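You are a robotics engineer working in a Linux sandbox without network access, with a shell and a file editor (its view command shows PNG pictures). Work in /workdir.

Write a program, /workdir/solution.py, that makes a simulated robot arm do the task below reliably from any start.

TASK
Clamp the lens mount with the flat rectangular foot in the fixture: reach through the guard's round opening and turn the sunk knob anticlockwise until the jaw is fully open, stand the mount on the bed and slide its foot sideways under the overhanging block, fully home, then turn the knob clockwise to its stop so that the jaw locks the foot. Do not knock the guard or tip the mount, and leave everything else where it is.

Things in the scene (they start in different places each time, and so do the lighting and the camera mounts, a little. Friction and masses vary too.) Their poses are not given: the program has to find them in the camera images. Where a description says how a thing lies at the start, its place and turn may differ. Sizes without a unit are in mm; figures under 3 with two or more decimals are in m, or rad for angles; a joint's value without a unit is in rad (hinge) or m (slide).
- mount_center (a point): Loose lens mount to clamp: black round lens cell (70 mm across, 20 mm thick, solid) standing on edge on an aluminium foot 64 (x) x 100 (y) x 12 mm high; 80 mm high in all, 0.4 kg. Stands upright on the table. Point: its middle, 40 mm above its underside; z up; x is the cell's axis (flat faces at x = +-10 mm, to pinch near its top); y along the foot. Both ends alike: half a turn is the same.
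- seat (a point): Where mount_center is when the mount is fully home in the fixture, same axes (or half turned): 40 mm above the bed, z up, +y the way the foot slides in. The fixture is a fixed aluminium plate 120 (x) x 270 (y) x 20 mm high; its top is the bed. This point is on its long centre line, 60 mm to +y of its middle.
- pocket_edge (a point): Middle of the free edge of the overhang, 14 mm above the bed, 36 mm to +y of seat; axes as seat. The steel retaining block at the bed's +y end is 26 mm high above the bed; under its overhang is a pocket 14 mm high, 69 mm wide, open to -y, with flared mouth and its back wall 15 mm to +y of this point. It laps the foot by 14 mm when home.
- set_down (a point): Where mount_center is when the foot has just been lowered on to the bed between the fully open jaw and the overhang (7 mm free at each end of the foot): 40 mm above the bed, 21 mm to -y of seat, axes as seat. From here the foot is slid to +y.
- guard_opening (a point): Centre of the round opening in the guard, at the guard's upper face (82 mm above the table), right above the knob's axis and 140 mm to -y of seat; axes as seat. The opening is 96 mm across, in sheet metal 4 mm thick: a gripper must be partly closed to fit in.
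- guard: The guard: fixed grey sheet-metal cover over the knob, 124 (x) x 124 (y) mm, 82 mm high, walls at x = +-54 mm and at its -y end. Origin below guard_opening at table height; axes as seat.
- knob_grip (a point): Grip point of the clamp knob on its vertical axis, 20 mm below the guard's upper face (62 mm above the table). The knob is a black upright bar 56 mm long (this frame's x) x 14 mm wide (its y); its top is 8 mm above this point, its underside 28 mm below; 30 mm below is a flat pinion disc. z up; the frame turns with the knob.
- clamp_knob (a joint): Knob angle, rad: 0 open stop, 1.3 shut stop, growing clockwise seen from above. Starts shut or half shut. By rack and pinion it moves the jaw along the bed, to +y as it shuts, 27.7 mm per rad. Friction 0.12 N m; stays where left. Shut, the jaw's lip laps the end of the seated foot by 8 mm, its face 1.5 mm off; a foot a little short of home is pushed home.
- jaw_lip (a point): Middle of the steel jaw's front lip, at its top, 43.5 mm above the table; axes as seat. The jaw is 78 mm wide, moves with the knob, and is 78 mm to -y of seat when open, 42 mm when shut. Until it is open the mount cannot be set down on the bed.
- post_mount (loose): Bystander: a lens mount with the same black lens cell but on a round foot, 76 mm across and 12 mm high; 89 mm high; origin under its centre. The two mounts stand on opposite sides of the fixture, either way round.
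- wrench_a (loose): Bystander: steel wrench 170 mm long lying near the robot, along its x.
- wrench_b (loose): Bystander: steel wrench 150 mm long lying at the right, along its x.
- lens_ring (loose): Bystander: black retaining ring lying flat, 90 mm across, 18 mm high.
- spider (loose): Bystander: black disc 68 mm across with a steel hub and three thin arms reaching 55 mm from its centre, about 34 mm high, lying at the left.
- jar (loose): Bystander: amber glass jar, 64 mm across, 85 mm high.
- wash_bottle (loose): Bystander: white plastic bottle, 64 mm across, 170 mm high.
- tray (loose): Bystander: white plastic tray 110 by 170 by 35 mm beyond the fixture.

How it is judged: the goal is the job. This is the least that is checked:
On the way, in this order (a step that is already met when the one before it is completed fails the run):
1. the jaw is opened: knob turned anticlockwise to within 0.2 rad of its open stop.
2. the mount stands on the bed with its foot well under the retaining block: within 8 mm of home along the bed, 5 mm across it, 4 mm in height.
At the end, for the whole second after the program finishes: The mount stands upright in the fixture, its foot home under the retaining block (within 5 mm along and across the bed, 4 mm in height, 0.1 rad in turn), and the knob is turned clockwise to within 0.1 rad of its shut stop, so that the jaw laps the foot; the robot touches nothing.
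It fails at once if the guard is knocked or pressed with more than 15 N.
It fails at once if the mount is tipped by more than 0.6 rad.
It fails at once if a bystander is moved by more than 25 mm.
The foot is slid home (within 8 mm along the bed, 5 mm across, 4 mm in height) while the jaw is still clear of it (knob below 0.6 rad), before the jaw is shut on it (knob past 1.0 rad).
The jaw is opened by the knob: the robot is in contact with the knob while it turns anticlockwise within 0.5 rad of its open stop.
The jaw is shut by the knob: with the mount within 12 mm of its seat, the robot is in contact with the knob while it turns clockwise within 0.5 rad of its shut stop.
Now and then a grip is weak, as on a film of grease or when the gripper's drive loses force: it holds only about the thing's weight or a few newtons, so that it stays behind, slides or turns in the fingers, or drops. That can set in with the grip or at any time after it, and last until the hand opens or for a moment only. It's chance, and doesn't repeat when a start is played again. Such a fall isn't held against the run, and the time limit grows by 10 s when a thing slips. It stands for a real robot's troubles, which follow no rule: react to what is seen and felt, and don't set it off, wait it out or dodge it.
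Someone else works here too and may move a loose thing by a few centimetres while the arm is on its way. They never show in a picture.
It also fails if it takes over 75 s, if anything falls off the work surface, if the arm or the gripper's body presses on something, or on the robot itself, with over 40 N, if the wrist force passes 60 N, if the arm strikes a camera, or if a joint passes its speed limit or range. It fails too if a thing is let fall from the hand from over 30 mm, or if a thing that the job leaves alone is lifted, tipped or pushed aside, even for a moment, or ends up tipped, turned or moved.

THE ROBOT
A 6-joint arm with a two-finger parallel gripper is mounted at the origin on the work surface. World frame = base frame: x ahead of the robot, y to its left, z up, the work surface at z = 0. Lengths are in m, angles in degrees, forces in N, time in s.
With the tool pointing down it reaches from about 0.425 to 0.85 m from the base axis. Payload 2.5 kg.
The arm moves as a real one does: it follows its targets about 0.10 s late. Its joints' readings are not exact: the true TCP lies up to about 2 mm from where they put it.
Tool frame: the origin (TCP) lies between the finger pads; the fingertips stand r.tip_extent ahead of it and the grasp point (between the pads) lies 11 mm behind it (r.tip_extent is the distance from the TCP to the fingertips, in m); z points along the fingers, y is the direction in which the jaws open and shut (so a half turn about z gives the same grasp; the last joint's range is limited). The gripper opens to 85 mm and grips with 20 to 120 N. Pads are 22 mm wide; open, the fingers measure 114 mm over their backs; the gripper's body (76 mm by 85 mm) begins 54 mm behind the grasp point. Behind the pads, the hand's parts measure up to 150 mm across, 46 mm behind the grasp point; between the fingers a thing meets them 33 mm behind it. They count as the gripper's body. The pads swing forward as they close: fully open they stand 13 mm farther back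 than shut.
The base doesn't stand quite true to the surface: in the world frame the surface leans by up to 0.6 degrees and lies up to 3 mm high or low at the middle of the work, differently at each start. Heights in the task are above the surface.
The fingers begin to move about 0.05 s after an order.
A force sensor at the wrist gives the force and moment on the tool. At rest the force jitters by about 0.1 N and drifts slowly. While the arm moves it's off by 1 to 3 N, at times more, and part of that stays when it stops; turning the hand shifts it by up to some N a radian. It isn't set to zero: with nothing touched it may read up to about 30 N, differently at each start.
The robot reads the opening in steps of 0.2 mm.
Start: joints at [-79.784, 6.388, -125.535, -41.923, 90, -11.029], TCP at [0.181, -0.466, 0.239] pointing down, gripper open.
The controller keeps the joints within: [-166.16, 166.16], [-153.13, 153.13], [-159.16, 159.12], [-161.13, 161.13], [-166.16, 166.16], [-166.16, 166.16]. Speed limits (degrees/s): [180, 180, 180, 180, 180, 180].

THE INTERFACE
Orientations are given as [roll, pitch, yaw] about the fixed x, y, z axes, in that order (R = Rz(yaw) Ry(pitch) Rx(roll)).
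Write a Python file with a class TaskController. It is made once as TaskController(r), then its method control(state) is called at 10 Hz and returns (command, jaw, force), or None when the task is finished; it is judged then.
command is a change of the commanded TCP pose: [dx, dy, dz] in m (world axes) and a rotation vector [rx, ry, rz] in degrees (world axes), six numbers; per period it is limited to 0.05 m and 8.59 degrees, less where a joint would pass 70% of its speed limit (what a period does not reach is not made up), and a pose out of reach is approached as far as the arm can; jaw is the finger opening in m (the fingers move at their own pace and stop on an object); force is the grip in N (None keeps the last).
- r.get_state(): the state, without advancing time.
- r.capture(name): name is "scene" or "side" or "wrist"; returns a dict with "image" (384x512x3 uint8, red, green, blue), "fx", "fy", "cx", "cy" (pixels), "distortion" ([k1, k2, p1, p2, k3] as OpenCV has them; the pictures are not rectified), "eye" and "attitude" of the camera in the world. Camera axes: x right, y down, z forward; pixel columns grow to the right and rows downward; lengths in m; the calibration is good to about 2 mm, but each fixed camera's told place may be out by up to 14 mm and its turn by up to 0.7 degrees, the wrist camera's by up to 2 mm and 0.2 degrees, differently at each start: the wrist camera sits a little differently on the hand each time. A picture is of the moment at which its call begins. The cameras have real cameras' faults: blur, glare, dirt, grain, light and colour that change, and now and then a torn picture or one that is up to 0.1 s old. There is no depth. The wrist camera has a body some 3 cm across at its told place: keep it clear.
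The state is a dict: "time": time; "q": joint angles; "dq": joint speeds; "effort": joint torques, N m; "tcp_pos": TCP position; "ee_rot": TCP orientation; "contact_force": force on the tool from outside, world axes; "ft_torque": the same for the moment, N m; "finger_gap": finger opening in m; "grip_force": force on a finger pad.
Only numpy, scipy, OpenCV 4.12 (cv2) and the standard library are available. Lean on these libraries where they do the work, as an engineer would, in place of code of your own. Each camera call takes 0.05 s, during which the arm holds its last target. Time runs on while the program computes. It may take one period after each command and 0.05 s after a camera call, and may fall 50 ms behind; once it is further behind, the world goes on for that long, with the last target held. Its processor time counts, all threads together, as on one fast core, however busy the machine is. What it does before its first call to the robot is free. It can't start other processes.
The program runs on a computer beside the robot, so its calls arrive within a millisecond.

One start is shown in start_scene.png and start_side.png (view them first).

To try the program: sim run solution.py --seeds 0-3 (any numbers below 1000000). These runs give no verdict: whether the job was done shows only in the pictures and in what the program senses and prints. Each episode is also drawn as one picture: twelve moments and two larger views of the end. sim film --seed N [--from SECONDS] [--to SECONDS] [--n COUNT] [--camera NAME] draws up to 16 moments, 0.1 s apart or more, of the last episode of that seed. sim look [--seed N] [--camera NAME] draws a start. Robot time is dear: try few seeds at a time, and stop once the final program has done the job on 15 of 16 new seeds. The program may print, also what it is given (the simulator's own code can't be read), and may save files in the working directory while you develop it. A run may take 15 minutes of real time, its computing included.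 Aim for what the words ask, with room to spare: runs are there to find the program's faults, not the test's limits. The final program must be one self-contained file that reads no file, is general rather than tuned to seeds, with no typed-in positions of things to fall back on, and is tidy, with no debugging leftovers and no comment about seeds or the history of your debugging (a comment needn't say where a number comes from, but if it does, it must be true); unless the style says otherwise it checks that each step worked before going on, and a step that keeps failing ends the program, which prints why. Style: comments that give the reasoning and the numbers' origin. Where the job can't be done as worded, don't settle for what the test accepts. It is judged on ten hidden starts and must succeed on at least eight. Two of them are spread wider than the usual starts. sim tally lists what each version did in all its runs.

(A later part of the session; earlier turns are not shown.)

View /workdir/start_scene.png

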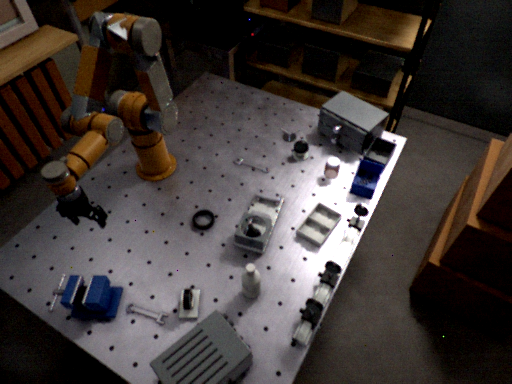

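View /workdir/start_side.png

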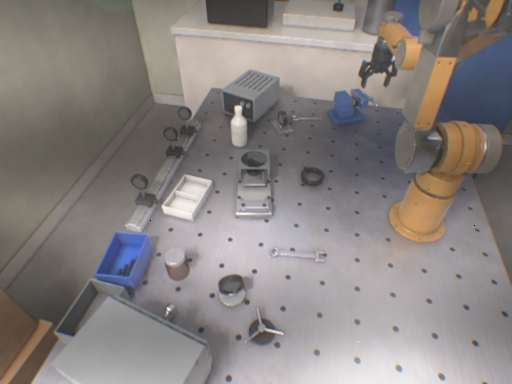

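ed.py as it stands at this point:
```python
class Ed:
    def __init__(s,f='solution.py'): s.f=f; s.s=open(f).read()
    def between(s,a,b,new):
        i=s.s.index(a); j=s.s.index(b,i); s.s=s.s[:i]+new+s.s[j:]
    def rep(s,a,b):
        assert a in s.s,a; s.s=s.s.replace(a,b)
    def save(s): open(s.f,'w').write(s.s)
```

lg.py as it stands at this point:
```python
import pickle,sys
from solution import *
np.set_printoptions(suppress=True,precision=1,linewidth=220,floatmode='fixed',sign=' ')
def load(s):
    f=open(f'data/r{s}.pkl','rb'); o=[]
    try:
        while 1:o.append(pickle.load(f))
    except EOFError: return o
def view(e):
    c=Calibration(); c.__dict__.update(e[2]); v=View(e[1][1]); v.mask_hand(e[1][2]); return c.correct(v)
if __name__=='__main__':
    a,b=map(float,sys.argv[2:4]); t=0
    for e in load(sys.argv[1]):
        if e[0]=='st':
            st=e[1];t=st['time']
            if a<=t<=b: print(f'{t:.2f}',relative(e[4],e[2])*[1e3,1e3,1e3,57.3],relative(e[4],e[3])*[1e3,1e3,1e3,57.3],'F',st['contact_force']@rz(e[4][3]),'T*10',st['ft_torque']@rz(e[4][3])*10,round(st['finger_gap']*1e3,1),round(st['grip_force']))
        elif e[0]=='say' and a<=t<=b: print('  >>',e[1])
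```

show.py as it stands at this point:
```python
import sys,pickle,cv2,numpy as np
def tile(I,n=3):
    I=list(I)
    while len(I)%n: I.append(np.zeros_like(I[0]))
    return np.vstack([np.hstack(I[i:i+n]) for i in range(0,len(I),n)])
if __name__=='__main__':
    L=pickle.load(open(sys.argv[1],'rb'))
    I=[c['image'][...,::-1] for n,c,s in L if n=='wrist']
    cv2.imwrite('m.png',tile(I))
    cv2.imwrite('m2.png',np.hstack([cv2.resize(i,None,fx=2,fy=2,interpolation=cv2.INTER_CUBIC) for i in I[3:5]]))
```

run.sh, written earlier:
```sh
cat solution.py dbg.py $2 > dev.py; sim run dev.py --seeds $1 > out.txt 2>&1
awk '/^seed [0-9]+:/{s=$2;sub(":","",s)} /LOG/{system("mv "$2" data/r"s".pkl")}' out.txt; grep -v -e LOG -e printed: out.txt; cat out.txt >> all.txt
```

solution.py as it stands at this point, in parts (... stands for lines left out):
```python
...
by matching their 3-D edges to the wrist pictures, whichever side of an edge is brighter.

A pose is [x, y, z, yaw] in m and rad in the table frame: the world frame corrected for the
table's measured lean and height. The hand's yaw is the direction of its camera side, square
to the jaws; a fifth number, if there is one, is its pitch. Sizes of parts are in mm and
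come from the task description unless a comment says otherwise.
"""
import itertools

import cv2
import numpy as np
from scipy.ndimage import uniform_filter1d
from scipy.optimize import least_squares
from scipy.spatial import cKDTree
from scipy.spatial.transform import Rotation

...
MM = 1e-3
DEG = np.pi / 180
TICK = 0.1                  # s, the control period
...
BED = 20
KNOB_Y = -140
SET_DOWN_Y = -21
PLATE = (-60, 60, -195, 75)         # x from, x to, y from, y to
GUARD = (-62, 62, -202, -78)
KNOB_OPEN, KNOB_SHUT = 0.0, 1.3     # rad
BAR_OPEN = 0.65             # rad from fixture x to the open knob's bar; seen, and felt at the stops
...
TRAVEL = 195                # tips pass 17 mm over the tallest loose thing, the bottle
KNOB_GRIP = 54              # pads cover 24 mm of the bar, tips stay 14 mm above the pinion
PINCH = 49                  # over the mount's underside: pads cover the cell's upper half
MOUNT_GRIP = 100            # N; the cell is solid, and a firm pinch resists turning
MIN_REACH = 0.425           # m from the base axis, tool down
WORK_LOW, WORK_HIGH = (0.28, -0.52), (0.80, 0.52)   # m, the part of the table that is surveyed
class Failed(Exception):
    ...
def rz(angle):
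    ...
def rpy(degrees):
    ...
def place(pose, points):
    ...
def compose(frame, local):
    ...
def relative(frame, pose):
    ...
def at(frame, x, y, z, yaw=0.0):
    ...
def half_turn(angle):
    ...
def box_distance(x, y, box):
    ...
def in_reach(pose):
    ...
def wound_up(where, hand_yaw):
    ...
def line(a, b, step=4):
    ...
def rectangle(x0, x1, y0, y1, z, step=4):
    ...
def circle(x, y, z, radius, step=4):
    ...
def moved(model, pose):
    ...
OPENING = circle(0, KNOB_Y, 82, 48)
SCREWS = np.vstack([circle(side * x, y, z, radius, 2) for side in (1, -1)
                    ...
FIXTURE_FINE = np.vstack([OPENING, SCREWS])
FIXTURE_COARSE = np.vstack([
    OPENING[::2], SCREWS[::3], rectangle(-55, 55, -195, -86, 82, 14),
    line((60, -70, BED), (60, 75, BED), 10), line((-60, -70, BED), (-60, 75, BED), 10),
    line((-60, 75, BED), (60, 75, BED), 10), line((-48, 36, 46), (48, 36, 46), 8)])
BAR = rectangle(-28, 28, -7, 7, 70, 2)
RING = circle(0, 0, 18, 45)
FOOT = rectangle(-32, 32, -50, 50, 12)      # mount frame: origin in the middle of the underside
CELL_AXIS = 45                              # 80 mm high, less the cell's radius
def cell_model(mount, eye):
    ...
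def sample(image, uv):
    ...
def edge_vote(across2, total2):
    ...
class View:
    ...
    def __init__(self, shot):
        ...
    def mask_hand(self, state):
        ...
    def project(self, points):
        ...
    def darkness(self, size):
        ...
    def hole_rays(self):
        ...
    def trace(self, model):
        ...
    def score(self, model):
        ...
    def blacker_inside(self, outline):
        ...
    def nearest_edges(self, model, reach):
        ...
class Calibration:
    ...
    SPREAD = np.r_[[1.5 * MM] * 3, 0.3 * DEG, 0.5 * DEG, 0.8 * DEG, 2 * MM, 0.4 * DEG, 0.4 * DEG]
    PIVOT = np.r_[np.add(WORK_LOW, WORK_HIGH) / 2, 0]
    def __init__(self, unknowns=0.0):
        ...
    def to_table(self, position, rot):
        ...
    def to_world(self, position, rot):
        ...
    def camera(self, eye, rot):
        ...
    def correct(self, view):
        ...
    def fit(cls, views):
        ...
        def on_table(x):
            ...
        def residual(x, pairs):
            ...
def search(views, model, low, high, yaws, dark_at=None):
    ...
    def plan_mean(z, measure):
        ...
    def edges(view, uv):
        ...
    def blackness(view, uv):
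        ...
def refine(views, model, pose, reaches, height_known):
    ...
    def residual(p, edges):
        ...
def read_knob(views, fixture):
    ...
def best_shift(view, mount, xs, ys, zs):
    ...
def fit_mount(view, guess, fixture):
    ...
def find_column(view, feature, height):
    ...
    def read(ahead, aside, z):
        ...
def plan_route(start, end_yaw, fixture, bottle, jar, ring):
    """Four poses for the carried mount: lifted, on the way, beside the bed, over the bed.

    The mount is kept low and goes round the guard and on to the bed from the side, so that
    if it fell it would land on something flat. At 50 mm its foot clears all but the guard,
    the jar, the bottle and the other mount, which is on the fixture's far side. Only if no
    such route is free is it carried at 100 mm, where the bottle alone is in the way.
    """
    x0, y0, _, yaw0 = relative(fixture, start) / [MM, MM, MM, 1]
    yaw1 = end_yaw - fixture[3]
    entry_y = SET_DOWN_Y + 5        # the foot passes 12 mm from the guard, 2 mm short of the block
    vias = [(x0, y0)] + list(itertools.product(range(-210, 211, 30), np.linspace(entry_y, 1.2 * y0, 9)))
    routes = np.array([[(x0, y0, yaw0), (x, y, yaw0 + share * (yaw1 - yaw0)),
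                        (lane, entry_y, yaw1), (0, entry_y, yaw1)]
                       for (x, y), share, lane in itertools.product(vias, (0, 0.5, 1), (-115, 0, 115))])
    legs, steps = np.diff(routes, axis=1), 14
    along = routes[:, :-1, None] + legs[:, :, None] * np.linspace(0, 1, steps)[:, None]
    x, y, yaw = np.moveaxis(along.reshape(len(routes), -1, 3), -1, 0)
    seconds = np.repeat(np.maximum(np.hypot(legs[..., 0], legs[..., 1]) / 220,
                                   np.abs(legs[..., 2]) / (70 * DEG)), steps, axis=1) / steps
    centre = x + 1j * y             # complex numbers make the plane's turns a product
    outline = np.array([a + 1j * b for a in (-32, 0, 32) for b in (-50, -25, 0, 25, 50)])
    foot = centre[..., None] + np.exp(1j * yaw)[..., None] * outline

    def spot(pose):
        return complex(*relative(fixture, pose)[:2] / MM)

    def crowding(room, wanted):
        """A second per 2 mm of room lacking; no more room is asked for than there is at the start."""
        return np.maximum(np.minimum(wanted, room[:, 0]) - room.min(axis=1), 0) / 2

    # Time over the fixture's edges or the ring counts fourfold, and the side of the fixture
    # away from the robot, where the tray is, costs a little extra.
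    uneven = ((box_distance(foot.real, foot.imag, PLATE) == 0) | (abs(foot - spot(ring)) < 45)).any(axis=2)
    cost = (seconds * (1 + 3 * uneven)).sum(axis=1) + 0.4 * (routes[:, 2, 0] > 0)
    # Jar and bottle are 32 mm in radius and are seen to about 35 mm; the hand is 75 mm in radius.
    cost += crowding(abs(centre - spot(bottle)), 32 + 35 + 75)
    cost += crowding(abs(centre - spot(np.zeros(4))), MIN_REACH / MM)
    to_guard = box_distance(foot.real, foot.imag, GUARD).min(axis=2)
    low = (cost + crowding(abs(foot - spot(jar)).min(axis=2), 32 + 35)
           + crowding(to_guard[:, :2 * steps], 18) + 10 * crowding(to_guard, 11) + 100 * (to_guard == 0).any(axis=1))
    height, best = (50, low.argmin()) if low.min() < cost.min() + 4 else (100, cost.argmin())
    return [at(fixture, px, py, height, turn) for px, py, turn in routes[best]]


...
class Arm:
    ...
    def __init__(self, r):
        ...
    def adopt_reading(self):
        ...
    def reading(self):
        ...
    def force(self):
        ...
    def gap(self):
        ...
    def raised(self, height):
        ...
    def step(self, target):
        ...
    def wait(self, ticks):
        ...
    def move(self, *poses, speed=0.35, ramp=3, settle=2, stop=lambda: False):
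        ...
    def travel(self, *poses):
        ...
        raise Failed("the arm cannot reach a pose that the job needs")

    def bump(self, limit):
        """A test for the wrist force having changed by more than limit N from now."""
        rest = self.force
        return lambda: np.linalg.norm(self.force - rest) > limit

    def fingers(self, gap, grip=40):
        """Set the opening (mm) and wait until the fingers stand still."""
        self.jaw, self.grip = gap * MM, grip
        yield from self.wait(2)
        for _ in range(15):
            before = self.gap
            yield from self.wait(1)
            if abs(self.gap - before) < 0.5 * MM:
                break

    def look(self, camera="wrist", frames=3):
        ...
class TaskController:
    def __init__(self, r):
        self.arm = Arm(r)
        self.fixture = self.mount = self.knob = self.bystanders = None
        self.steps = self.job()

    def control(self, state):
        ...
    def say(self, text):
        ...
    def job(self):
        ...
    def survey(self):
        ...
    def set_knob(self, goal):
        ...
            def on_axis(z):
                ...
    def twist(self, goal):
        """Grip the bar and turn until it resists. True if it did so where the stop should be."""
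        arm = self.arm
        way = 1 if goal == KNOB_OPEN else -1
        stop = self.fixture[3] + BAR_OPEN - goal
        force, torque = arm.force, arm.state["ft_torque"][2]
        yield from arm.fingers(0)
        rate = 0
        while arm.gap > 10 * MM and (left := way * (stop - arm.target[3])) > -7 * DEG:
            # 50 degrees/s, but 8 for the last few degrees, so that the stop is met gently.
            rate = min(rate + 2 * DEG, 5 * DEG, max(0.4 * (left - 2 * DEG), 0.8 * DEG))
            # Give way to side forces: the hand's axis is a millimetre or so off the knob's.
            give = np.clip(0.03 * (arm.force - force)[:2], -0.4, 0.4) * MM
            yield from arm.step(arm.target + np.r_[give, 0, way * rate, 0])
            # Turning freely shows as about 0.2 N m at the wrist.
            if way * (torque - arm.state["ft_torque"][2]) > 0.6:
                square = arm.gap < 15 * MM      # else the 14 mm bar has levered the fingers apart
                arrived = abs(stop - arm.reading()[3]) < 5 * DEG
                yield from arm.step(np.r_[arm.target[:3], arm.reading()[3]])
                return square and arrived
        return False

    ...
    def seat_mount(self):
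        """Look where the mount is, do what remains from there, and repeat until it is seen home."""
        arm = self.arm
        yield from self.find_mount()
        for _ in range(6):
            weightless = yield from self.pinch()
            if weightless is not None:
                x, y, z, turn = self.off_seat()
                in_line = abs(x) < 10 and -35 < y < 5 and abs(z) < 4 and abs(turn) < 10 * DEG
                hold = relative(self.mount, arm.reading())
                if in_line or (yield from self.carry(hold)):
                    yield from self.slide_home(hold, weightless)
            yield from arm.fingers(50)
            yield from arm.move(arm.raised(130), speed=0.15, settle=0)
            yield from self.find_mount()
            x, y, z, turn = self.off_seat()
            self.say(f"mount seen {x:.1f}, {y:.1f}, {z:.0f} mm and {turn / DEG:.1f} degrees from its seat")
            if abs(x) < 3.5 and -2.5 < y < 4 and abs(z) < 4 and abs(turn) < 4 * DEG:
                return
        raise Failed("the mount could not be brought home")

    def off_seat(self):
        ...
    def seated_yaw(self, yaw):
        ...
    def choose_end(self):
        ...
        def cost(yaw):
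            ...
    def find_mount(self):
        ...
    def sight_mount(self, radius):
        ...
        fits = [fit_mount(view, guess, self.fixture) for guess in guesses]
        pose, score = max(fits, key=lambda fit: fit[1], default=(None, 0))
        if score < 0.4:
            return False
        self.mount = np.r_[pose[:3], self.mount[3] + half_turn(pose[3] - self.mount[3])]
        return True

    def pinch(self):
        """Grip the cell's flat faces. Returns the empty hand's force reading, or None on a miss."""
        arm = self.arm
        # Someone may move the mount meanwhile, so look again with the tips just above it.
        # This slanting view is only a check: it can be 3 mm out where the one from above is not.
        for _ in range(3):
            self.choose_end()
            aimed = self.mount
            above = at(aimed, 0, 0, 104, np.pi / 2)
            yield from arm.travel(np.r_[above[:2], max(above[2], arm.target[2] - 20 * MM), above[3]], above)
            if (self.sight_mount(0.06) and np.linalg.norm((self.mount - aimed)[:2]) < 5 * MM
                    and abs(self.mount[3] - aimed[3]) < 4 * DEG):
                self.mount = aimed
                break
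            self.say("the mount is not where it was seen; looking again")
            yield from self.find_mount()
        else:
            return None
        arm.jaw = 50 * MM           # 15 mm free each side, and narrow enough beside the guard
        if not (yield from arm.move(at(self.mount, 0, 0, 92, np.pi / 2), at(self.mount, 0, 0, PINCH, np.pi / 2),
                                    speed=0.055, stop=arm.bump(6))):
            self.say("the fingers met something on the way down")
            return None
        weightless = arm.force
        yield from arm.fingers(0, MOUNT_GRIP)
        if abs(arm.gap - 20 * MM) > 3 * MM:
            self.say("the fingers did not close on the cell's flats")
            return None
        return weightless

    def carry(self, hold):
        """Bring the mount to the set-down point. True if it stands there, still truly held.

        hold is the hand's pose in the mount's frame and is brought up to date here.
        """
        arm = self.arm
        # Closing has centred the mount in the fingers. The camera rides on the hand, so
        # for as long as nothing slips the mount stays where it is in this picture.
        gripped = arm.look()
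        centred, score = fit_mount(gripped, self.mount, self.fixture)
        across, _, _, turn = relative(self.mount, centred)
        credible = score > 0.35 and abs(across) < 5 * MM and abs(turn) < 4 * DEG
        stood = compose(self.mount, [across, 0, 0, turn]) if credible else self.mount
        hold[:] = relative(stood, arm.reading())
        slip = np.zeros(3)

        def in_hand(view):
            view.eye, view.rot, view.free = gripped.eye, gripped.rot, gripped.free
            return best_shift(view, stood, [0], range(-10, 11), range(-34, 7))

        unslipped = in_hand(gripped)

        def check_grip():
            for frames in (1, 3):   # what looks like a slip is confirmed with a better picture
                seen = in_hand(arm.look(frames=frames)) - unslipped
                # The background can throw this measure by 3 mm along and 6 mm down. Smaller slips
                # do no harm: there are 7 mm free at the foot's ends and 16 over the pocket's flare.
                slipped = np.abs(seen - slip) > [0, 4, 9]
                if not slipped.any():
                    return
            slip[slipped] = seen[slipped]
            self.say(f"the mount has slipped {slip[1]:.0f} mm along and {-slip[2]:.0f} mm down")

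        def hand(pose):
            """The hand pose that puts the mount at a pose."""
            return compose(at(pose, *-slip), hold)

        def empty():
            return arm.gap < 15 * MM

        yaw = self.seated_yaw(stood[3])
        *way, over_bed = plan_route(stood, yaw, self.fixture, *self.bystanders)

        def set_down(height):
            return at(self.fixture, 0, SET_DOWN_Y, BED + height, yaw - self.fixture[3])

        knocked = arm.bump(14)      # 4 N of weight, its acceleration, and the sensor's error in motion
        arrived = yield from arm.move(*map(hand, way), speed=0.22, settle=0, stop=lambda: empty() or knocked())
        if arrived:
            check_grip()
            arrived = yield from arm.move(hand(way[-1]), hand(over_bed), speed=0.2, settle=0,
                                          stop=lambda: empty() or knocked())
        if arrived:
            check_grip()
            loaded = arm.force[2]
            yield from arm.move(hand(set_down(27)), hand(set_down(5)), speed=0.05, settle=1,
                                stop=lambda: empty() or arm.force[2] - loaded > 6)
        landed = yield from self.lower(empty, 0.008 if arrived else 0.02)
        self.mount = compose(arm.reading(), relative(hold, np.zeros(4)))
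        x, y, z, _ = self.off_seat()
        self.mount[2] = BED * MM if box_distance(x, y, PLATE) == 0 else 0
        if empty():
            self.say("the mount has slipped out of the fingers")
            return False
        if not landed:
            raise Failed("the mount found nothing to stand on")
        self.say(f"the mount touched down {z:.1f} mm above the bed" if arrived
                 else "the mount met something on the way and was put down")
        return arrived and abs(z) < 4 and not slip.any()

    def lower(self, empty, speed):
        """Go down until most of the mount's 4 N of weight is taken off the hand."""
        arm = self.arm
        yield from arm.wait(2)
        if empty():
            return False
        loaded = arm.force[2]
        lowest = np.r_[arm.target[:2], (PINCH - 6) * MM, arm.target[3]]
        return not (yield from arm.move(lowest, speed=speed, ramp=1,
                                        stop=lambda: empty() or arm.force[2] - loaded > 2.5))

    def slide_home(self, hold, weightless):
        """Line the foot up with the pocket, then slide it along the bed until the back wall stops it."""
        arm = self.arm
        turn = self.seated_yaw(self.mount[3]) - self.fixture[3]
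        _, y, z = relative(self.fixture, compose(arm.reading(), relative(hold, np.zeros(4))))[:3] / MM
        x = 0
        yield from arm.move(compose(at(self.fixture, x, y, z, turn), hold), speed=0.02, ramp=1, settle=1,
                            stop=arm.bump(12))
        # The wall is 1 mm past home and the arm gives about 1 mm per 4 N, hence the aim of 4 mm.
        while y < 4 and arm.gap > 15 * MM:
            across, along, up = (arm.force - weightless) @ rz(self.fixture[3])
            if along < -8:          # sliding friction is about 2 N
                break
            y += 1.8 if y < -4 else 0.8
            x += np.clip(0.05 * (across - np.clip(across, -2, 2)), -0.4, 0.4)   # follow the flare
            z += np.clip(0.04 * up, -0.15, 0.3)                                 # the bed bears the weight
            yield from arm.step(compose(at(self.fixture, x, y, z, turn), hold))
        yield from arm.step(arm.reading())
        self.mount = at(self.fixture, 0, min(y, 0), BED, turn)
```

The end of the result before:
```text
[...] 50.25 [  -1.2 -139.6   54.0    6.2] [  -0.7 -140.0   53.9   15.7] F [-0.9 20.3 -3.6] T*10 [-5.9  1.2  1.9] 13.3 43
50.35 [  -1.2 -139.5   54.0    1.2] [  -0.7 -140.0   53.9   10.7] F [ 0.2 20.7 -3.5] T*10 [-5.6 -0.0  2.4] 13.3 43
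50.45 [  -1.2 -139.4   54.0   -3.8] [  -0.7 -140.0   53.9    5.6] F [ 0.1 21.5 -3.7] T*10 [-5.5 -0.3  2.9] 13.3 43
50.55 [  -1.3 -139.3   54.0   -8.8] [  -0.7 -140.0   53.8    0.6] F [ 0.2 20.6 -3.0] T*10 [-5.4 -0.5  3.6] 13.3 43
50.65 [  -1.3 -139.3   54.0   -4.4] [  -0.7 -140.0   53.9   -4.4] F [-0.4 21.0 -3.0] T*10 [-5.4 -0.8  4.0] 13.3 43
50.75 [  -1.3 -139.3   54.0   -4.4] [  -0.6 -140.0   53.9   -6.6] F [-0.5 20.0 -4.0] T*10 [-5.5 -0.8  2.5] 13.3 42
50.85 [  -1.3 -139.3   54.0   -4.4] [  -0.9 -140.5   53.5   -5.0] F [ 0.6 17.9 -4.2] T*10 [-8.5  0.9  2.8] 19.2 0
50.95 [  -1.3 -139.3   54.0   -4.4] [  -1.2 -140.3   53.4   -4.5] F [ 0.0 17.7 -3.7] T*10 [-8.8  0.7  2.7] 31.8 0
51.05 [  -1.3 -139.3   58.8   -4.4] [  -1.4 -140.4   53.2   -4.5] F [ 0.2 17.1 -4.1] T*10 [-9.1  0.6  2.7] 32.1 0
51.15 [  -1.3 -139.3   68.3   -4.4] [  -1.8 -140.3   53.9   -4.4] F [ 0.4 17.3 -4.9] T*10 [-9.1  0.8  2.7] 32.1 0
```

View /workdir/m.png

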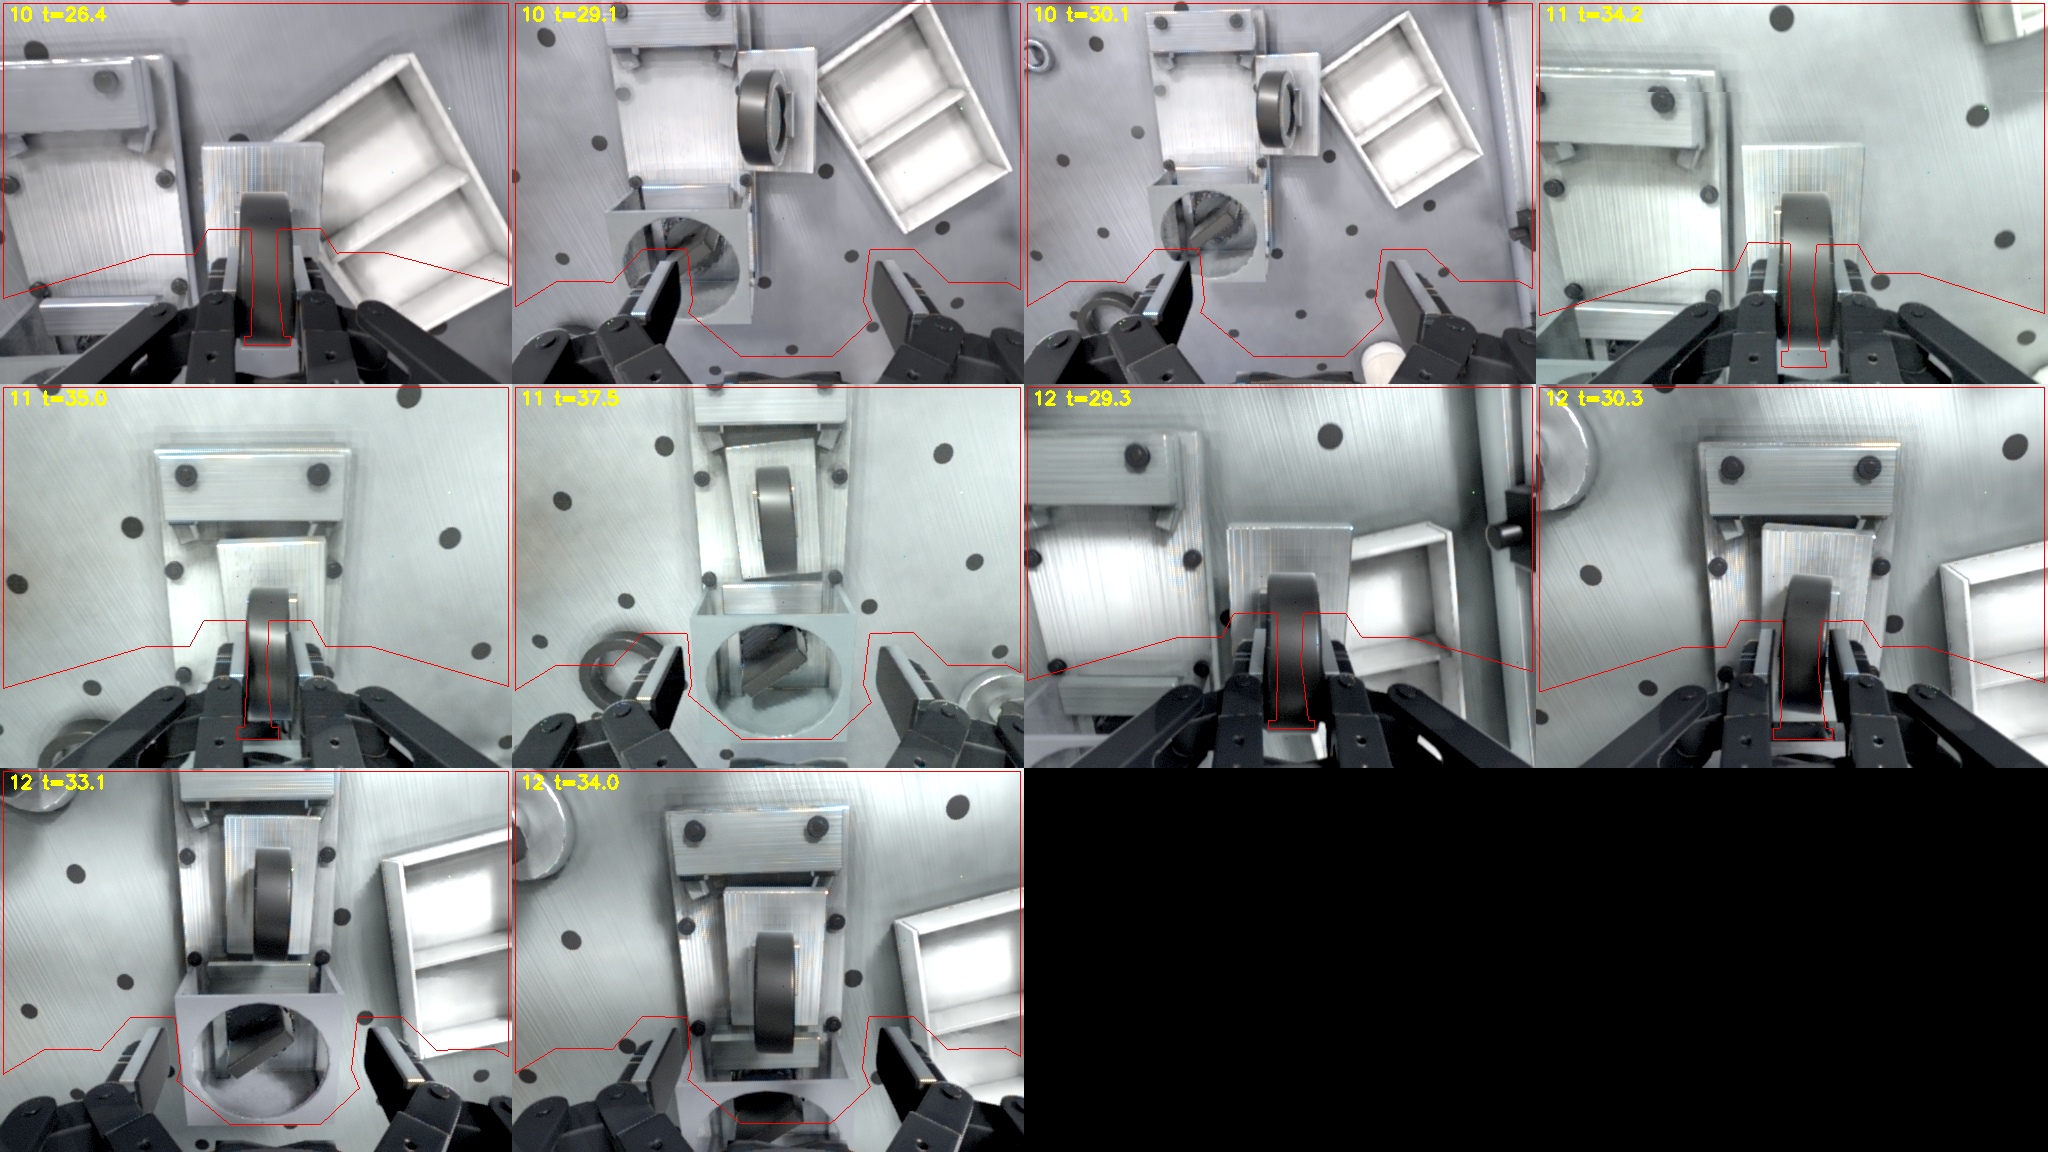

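```bash
cd /workdir; python3 - <<'E'
from ed import Ed
e=Ed()
e.between('''        force, torque = arm.force, arm.state["ft_torque"][2]''','''                square =''','''        force = arm.force
        yield from arm.fingers(0)
        rate, recent = 0, deque(maxlen=5)
        while arm.gap > 10 * MM and (left := way * (stop - arm.target[3])) > -7 * DEG:
            # 50 degrees/s, but 8 for the last few degrees, so that the stop is met gently.
            rate = min(rate + 2 * DEG, 5 * DEG, max(0.4 * (left - 2 * DEG), 0.8 * DEG))
            # Give way to side forces: the hand's axis is a millimetre or so off the knob's.
            give = np.clip(0.03 * (arm.force - force)[:2], -0.4, 0.4) * MM
            yield from arm.step(arm.target + np.r_[give, 0, way * rate, 0])
            # Turning freely was measured as 0.2 N m, on a reading that drifts by up to 0.7 N m
            # per rad of turn. The stop is a quick rise well beyond both.
            recent.append(way * np.array([-arm.state["ft_torque"][2], arm.reading()[3]]))
            rise, turned = recent[-1] - recent[0]
            if rise > 0.45 + 1.0 * abs(turned):
''')
e.rep("import itertools\n","import itertools\nfrom collections import deque\n")
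e.between('    def bump(','    def fingers','''    def bump(self, limit, memory=None):
        """A test, to call each period, for the wrist force having changed by more than limit N.

        The change is counted from now, or over the last memory periods if the hand is to turn,
        which makes the reading drift.
        """
        readings = deque([self.force], maxlen=memory)

        def test():
            readings.append(self.force)
            return np.linalg.norm(readings[-1] - readings[0]) > limit
        return test

''')
e.between("    # Time over the fixture's edges","    # Jar and bottle are","""    # Time over the fixture's edges or the ring counts fourfold. The tray lies beyond the
    # fixture, so that side costs 3 s more: it is taken when the near side is out of reach.
    uneven = ((box_distance(foot.real, foot.imag, PLATE) == 0) | (abs(foot - spot(ring)) < 45)).any(axis=2)
    cost = (seconds * (1 + 3 * uneven)).sum(axis=1) + 3 * (routes[:, 1:, 0].max(axis=1) > 60)
""")
e.rep("cost.min() + 4 else","cost.min() + 7 else")
e.rep("the other mount, which is on the fixture's far side. Only if no\n    such route is free","the other mount, which is past the fixture's other end. Only if\n    no such route is free")
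# mount handling: keep hold and force zero as state
e.between("            weightless = yield from self.pinch()","            yield from arm.fingers(50)","""            if (yield from self.pinch()):
                x, y, z, turn = self.off_seat()
                in_line = abs(x) < 10 and -35 < y < 5 and abs(z) < 4 and abs(turn) < 10 * DEG
                if in_line or (yield from self.carry()):
                    yield from self.slide_home()
""")
e.rep("""        self.fixture = self.mount = self.knob = self.bystanders = None
""","""        self.fixture = self.mount = None    # poses, as last seen or felt
        self.knob = None                    # angle, likewise
        self.bystanders = None              # poses of bottle, jar and ring
        self.hold = None                    # the hand's pose in the gripped mount's frame
        self.unloaded = None                # what the force sensor reads with nothing on the hand
""")
e.between("    def pinch(","    def lower(",'''    def pinch(self):
        """Grip the cell's flat faces. False on a miss."""
        arm = self.arm
        # Someone may move the mount meanwhile, so look again with the tips just above it.
        # This slanting view is only a check: it can be 3 mm out where the one from above is not.
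        for _ in range(3):
            self.choose_end()
            aimed = self.mount
            above = at(aimed, 0, 0, 104, np.pi / 2)
            yield from arm.travel(np.r_[above[:2], max(above[2], arm.target[2] - 20 * MM), above[3]], above)
            if (self.sight_mount(0.06) and np.linalg.norm((self.mount - aimed)[:2]) < 5 * MM
                    and abs(self.mount[3] - aimed[3]) < 4 * DEG):
                self.mount = aimed
                break
            self.say("the mount is not where it was seen; looking again")
            yield from self.find_mount()
        else:
            return False
        arm.jaw = 50 * MM           # 15 mm free each side, and narrow enough beside the guard
        if not (yield from arm.move(at(self.mount, 0, 0, PINCH, np.pi / 2), speed=0.055, stop=arm.bump(6))):
            self.say("the fingers met something on the way down")
            return False
        self.unloaded = arm.force
        yield from arm.fingers(0, MOUNT_GRIP)
        self.hold = relative(self.mount, arm.reading())
        if abs(arm.gap - 20 * MM) > 3 * MM:
            self.say("the fingers did not close on the cell's flats")
            return False
        return True

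    def hand_empty(self):
        return self.arm.gap < 15 * MM       # the cell is 20 mm thick

    def held_mount(self):
        """Where the mount is if it has not slipped."""
        return compose(self.arm.reading(), relative(self.hold, np.zeros(4)))

    def carry(self):
        """Bring the mount to the set-down point. True if it stands there, still truly held."""
        arm = self.arm
        # Closing has centred the mount in the fingers. The camera rides on the hand, so
        # for as long as nothing slips the mount stays where it is in this picture.
        gripped = arm.look()
        centred, score = fit_mount(gripped, self.mount, self.fixture)
        across, _, _, turn = relative(self.mount, centred)
        credible = score > 0.35 and abs(across) < 5 * MM and abs(turn) < 4 * DEG
        stood = compose(self.mount, [across, 0, 0, turn]) if credible else self.mount
        self.hold = relative(stood, arm.reading())

        def in_hand(view):
            view.eye, view.rot, view.free = gripped.eye, gripped.rot, gripped.free
            return best_shift(view, stood, [0], range(-10, 11), range(-34, 7))

        unslipped, slip = in_hand(gripped), np.zeros(3)

        def check_grip():
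            for frames in (1, 3):   # what looks like a slip is confirmed with a better picture
                seen = in_hand(arm.look(frames=frames)) - unslipped
                # The background can throw this measure by 3 mm along and 6 mm down. Smaller slips
                # do no harm: there are 7 mm free at the foot's ends and 16 over the pocket's flare.
                slipped = np.abs(seen - slip) > [0, 4, 9]
                if not slipped.any():
                    return
            slip[slipped] = seen[slipped]
            self.say(f"the mount has slipped {slip[1]:.0f} mm along and {-slip[2]:.0f} mm down")

        def bring(*poses, speed, limit):
            """Take the mount through poses, allowing for its slip; stop if it is lost or meets anything."""
            knocked = arm.bump(limit, memory=5)
            return (yield from arm.move(*[compose(at(pose, *-slip), self.hold) for pose in poses], speed=speed,
                                        settle=0, stop=lambda: knocked() or self.hand_empty()))

        yaw = self.seated_yaw(stood[3])
        set_down = at(self.fixture, 0, SET_DOWN_Y, BED, yaw - self.fixture[3])
        lifted, via, beside, over = plan_route(stood, yaw, self.fixture, *self.bystanders)
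        # 13 N allows for 4 N of weight, its acceleration, and the sensor's error in motion.
        arrived = yield from bring(lifted, via, beside, speed=0.22, limit=13)
        if arrived:
            check_grip()
            arrived = yield from bring(beside, over, speed=0.2, limit=13)
            if not arrived and not self.hand_empty():
                # It hangs low and has caught the fixture, whose edge is no place to put it down.
                yield from bring(at(self.held_mount(), 0, 0, 35), speed=0.1, limit=40)
                arrived = yield from bring(at(over, 0, 0, 35), speed=0.1, limit=13)
        if arrived:
            check_grip()
            # The foot is centred between jaw and block before it sinks past the block's top.
            yield from bring(at(set_down, 0, 0, 27), at(set_down, 0, 0, 5), speed=0.05, limit=7)
        landed = yield from self.lower(0.008 if arrived else 0.02)
        self.mount = self.held_mount()
        x, y, z, _ = self.off_seat()
        self.mount[2] = BED * MM if box_distance(x, y, PLATE) == 0 else 0
        if self.hand_empty():
            self.say("the mount has slipped out of the fingers")
            return False
        if not landed:
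            raise Failed("the mount found nothing to stand on")
        if not arrived:
            self.say("the mount met something on the way and was put down")
        elif z > 3:
            self.say(f"the mount touched down {z:.0f} mm early; gripping afresh")
        return arrived and z <= 3 and not slip[1]

''')
e.between("    def lower(","        x = 0\n",'''    def lower(self, speed):
        """Go down until most of the mount's 4 N of weight is taken off the hand."""
        arm = self.arm
        yield from arm.wait(3)
        if self.hand_empty():
            return False
        hanging = arm.force
        self.unloaded = hanging + [0, 0, 4]
        lowest = np.r_[arm.target[:2], (PINCH - 6) * MM, arm.target[3]]
        return not (yield from arm.move(lowest, speed=speed, ramp=1,
                                        stop=lambda: self.hand_empty() or arm.force[2] - hanging[2] > 2.5))

    def slide_home(self):
        """Line the foot up with the pocket, then slide it along the bed until the back wall stops it."""
        arm = self.arm
        turn = self.seated_yaw(self.mount[3]) - self.fixture[3]
        _, y, z = relative(self.fixture, self.held_mount())[:3] / MM
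''')
e.rep("turn), hold)","turn), self.hold)")
e.rep("arm.force - weightless","arm.force - self.unloaded")
e.rep("while y < 4 and arm.gap > 15 * MM:","while y < 4 and not self.hand_empty():")
e.save()
E
python3 -m pyflakes solution.py; sed -i 's/abs(x)<45/abs(x)<112/' inj.py; bash run.sh 10 inj.py;  bash run.sh 12-16 | grep -v -e ' fit ' -e ' sag '
```

```text
seed 10: ran (47.69 s, 1.04 s of it while the program computed)
  peaks (forces smoothed over 0.04 s; joint_speed as a share of its limit): {'wrist_N': 17.97, 'joint_speed': 0.48}
     11.2 s  found the fixture (match 0.68) and the mount (match 0.76); knob at 1.13 rad
     18.6 s  knob seen at 0.04 rad; its stop was felt
          fit [ -55.9 -417.3   -0.   115.6] 0.91
          fit [ -55.4 -417.    -0.1  115.6] 0.84
          fit [ -54.8 -419.    -0.1  -64.6] 0.58
          sag [0. 1. 0.]
          route [[-55, -419, 50, -65], [150, -199, 50, -32], [115, -16, 50, 0], [0, -16, 50, 0]] fix [ 0.602  0.114  0.    -0.325] by [array([ 0.696, -0.288]), array([0.72, 0.32]), array([ 0.358, -0.135])] 0.11
          sag [ 0.  0. -1.]
          INJECT 111.2692778248394
          INJECT 104.27038145557796
          sag [ 0.  3. -4.]
     30.1 s  the mount touched down 31 mm early; gripping afresh
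          fit [  3.7 -18.9  20.    4.2] 0.84
          fit [  3.7 -18.9  19.9 184.2] 0.85
     31.6 s  mount seen 3.7, -18.9, -0 mm and 4.2 degrees from its seat
          fit [  3.6 -19.   20.    3.6] 0.7
          fit [  3.7 -19.   19.9 183.8] 0.68
          fit [ 1.9  0.4 20.  -0.8] 0.71
     38.6 s  mount seen 1.9, 0.4, -0 mm and -0.8 degrees from its seat
     46.2 s  knob seen at 1.30 rad; its stop was felt
     46.2 s  done: the mount is home and the jaw is shut
seed 10 drawn, picture: /workdir/pics/film_35_10.png
1 run
seed 12: ran (41.17 s, 0.92 s of it while the program computed)
  peaks (forces smoothed over 0.04 s; joint_speed as a share of its limit): {'wrist_N': 11.08, 'joint_speed': 0.46}
     10.7 s  found the fixture (match 0.71) and the mount (match 0.57); knob at 0.86 rad
     17.6 s  knob seen at 0.05 rad; its stop was felt
          route [[127, -358, 50, -34], [-120, -275, 50, 0], [-115, -16, 50, 0], [0, -16, 50, 0]] fix [ 0.648  0.168 -0.001 -0.291] by [array([ 0.728, -0.336]), array([0.696, 0.328]), array([ 0.338, -0.172])] 0.06
     32.1 s  mount seen -0.9, 1.2, -0 mm and -0.4 degrees from its seat
     39.7 s  knob seen at 1.30 rad; its stop was felt
     39.7 s  done: the mount is home and the jaw is shut
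seed 13: ran (43.27 s, 0.82 s of it while the program computed)
  peaks (forces smoothed over 0.04 s; joint_speed as a share of its limit): {'wrist_N': 9.84, 'joint_speed': 0.49}; upsets: ['mount was moved 32 mm at 12.1 s']
     11.3 s  found the fixture (match 0.72) and the mount (match 0.63); knob at 0.96 rad
     18.4 s  knob seen at 0.05 rad; its stop was felt
          route [[164, -326, 50, -91], [150, -157, 50, -136], [115, -16, 50, -180], [0, -16, 50, -180]] fix [ 0.559  0.107 -0.    -0.22 ] by [array([ 0.696, -0.368]), array([0.688, 0.272]), array([ 0.405, -0.208])] 0.08
     33.2 s  mount seen 0.3, 0.7, 0 mm and -0.8 degrees from its seat
     41.8 s  knob seen at 1.30 rad; its stop was felt
     41.8 s  done: the mount is home and the jaw is shut
seed 14: ran (43.01 s, 0.86 s of it while the program computed)
  peaks (forces smoothed over 0.04 s; joint_speed as a share of its limit): {'wrist_N': 16.12, 'joint_speed': 0.5}
     10.8 s  found the fixture (match 0.71) and the mount (match 0.66); knob at 1.14 rad
     18.1 s  knob seen at 0.00 rad; its stop was felt
          route [[20, 385, 50, -117], [-90, 163, 50, -180], [-115, -16, 50, -180], [0, -16, 50, -180]] fix [ 0.645  0.036 -0.     0.321] by [array([ 0.768, -0.344]), array([0.736, 0.336]), array([ 0.363, -0.215])] 0.1
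     32.9 s  mount seen -0.1, -0.1, -0 mm and -1.4 degrees from its seat
     41.6 s  knob seen at 1.30 rad; its stop was felt
     41.6 s  done: the mount is home and the jaw is shut
seed 15: ran (42.14 s, 0.79 s of it while the program computed)
  peaks (forces smoothed over 0.04 s; joint_speed as a share of its limit): {'wrist_N': 12.47, 'joint_speed': 0.61}
     10.6 s  found the fixture (match 0.65) and the mount (match 0.71); knob at 1.27 rad
     18.8 s  knob seen at 0.05 rad; its stop was felt
          route [[-276, 45, 50, -128], [-276, 45, 50, -128], [-115, -16, 50, -180], [0, -16, 50, -180]] fix [ 0.663  0.113 -0.001 -0.415] by [array([ 0.736, -0.344]), array([0.736, 0.368]), array([ 0.355, -0.09 ])] 0.08
     32.0 s  mount seen 0.6, 1.1, -0 mm and -0.7 degrees from its seat
     40.7 s  knob seen at 1.27 rad; its stop was felt
     40.7 s  done: the mount is home and the jaw is shut
seed 16: ran (42.23 s, 0.88 s of it while the program computed)
  peaks (forces smoothed over 0.04 s; joint_speed as a share of its limit): {'wrist_N': 11.86, 'joint_speed': 0.48}; upsets: ['mount was moved 20 mm at 11.5 s']
     10.6 s  found the fixture (match 0.75) and the mount (match 0.66); knob at 1.11 rad
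     17.9 s  knob seen at 0.00 rad; its stop was felt
          route [[-6, -397, 50, -104], [-150, -189, 50, -142], [-115, -16, 50, -180], [0, -16, 50, -180]] fix [ 0.653  0.123 -0.    -0.141] by [array([ 0.752, -0.272]), array([0.72, 0.32]), array([ 0.333, -0.18 ])] 0.12
     32.2 s  mount seen 0.4, 0.2, -0 mm and -0.7 degrees from its seat
     40.8 s  knob seen at 1.30 rad; its stop was felt
     40.8 s  done: the mount is home and the jaw is shut
seed 12 drawn, picture: /workdir/pics/film_40_12.png
seed 13 drawn, picture: /workdir/pics/film_40_13.png
seed 14 drawn, picture: /workdir/pics/film_40_14.png
seed 15 drawn, picture: /workdir/pics/film_40_15.png
seed 16 drawn, picture: /workdir/pics/film_40_16.png
5 run
```

```bash
cd /workdir; cat > t7.py <<'E'
from lg import *; from show import tile
np.set_printoptions(precision=3)
POST=np.vstack([circle(0,0,12,38,4),line((10,-24,82),(10,24,82),4),line((-10,-24,82),(-10,24,82),4)])
def wide(s):
    L=pickle.load(open(f'data/s{s}.pkl','rb'))[2:] if s<12 else [e[1] for e in load(s) if e[0]=='shot'][1:4]
    V=[]
    for n,c,st in L: v=View(c); v.mask_hand(st); V.append(v)
    if s not in(0,):
        c=Calibration(); c.__dict__.update([e for e in load(s) if e[0]=='shot'][-1][2]); V=[c.correct(v) for v in V]
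    return V
out=[]
for s in range(17):
    V=wide(s); p,q=search(V,POST,WORK_LOW,WORK_HIGH,np.arange(0,180,8)*DEG,.08)
    others=[search(V,POST,lo,hi,np.arange(0,180,8)*DEG,.08) for lo,hi in[(WORK_LOW,(.8,p[1]-.05)),((.28,p[1]+.05),(.8,max(.52,p[1]+.06)))]]
    o=max(others,key=lambda x:x[1]); print(s,p,round(q,2),o[0],round(o[1],2))
    v=V[0 if p[1]<0 else 2]; im=np.clip(v.rgb[...,::-1],0,255).astype(np.uint8).copy()
    for u in v.project(moved(POST,p)[:,:3]): cv2.circle(im,tuple(u.astype(int).tolist()),1,(0,255,0),-1)
    out.append(im[:300,80:430])
cv2.imwrite('m.png',tile(out,6))
E
python3 t7.py
```

View /workdir/m.png

```text
0 [ 0.532  0.377  0.000  1.815] 0.62 [ 0.315 -0.163  0.000  2.374] 0.57
1 [ 0.370 -0.175  0.000  2.374] 0.62 [ 0.463  0.320  0.000  2.932] 0.56
2 [ 0.548  0.390  0.000  2.094] 0.67 [ 0.283 -0.193  0.000  2.793] 0.5
3 [ 0.485  0.297  0.000  3.072] 0.61 [ 0.340 -0.182  0.000  2.374] 0.6
4 [ 0.542  0.295  0.000  0.000] 0.74 [ 0.333 -0.133  0.000  2.932] 0.56
5 [ 0.320 -0.185  0.000  2.932] 0.66 [ 0.418 -0.273  0.000  2.374] 0.55
6 [ 0.552 -0.360  0.000  0.977] 0.6 [ 0.388 -0.210  0.000  2.653] 0.6
7 [ 0.500  0.375  0.000  2.234] 0.64 [ 0.395 -0.112  0.000  2.932] 0.62
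8 [ 0.430 -0.330  0.000  2.513] 0.71 [ 0.348 -0.160  0.000  2.094] 0.64
9 [ 0.378 -0.170  0.000  2.513] 0.6 [ 0.427 -0.312  0.000  1.955] 0.56
10 [ 0.480  0.290  0.000  2.932] 0.59 [ 0.355 -0.125  0.000  2.234] 0.51
11 [ 0.583 -0.355  0.000  2.932] 0.55 [ 0.398 -0.190  0.000  0.977] 0.5
12 [ 0.510  0.285  0.000  0.279] 0.69 [ 0.338 -0.165  0.000  2.374] 0.62
13 [ 0.395 -0.200  0.000  2.653] 0.58 [ 0.425  0.355  0.000  0.698] 0.56
14 [ 0.530 -0.335  0.000  2.094] 0.64 [ 0.363 -0.208  0.000  2.653] 0.59
15 [ 0.345 -0.090  0.000  2.932] 0.62 [ 0.488 -0.268  0.000  0.698] 0.54
16 [ 0.498  0.280  0.000  0.279] 0.68 [ 0.333 -0.168  0.000  1.955] 0.66
```

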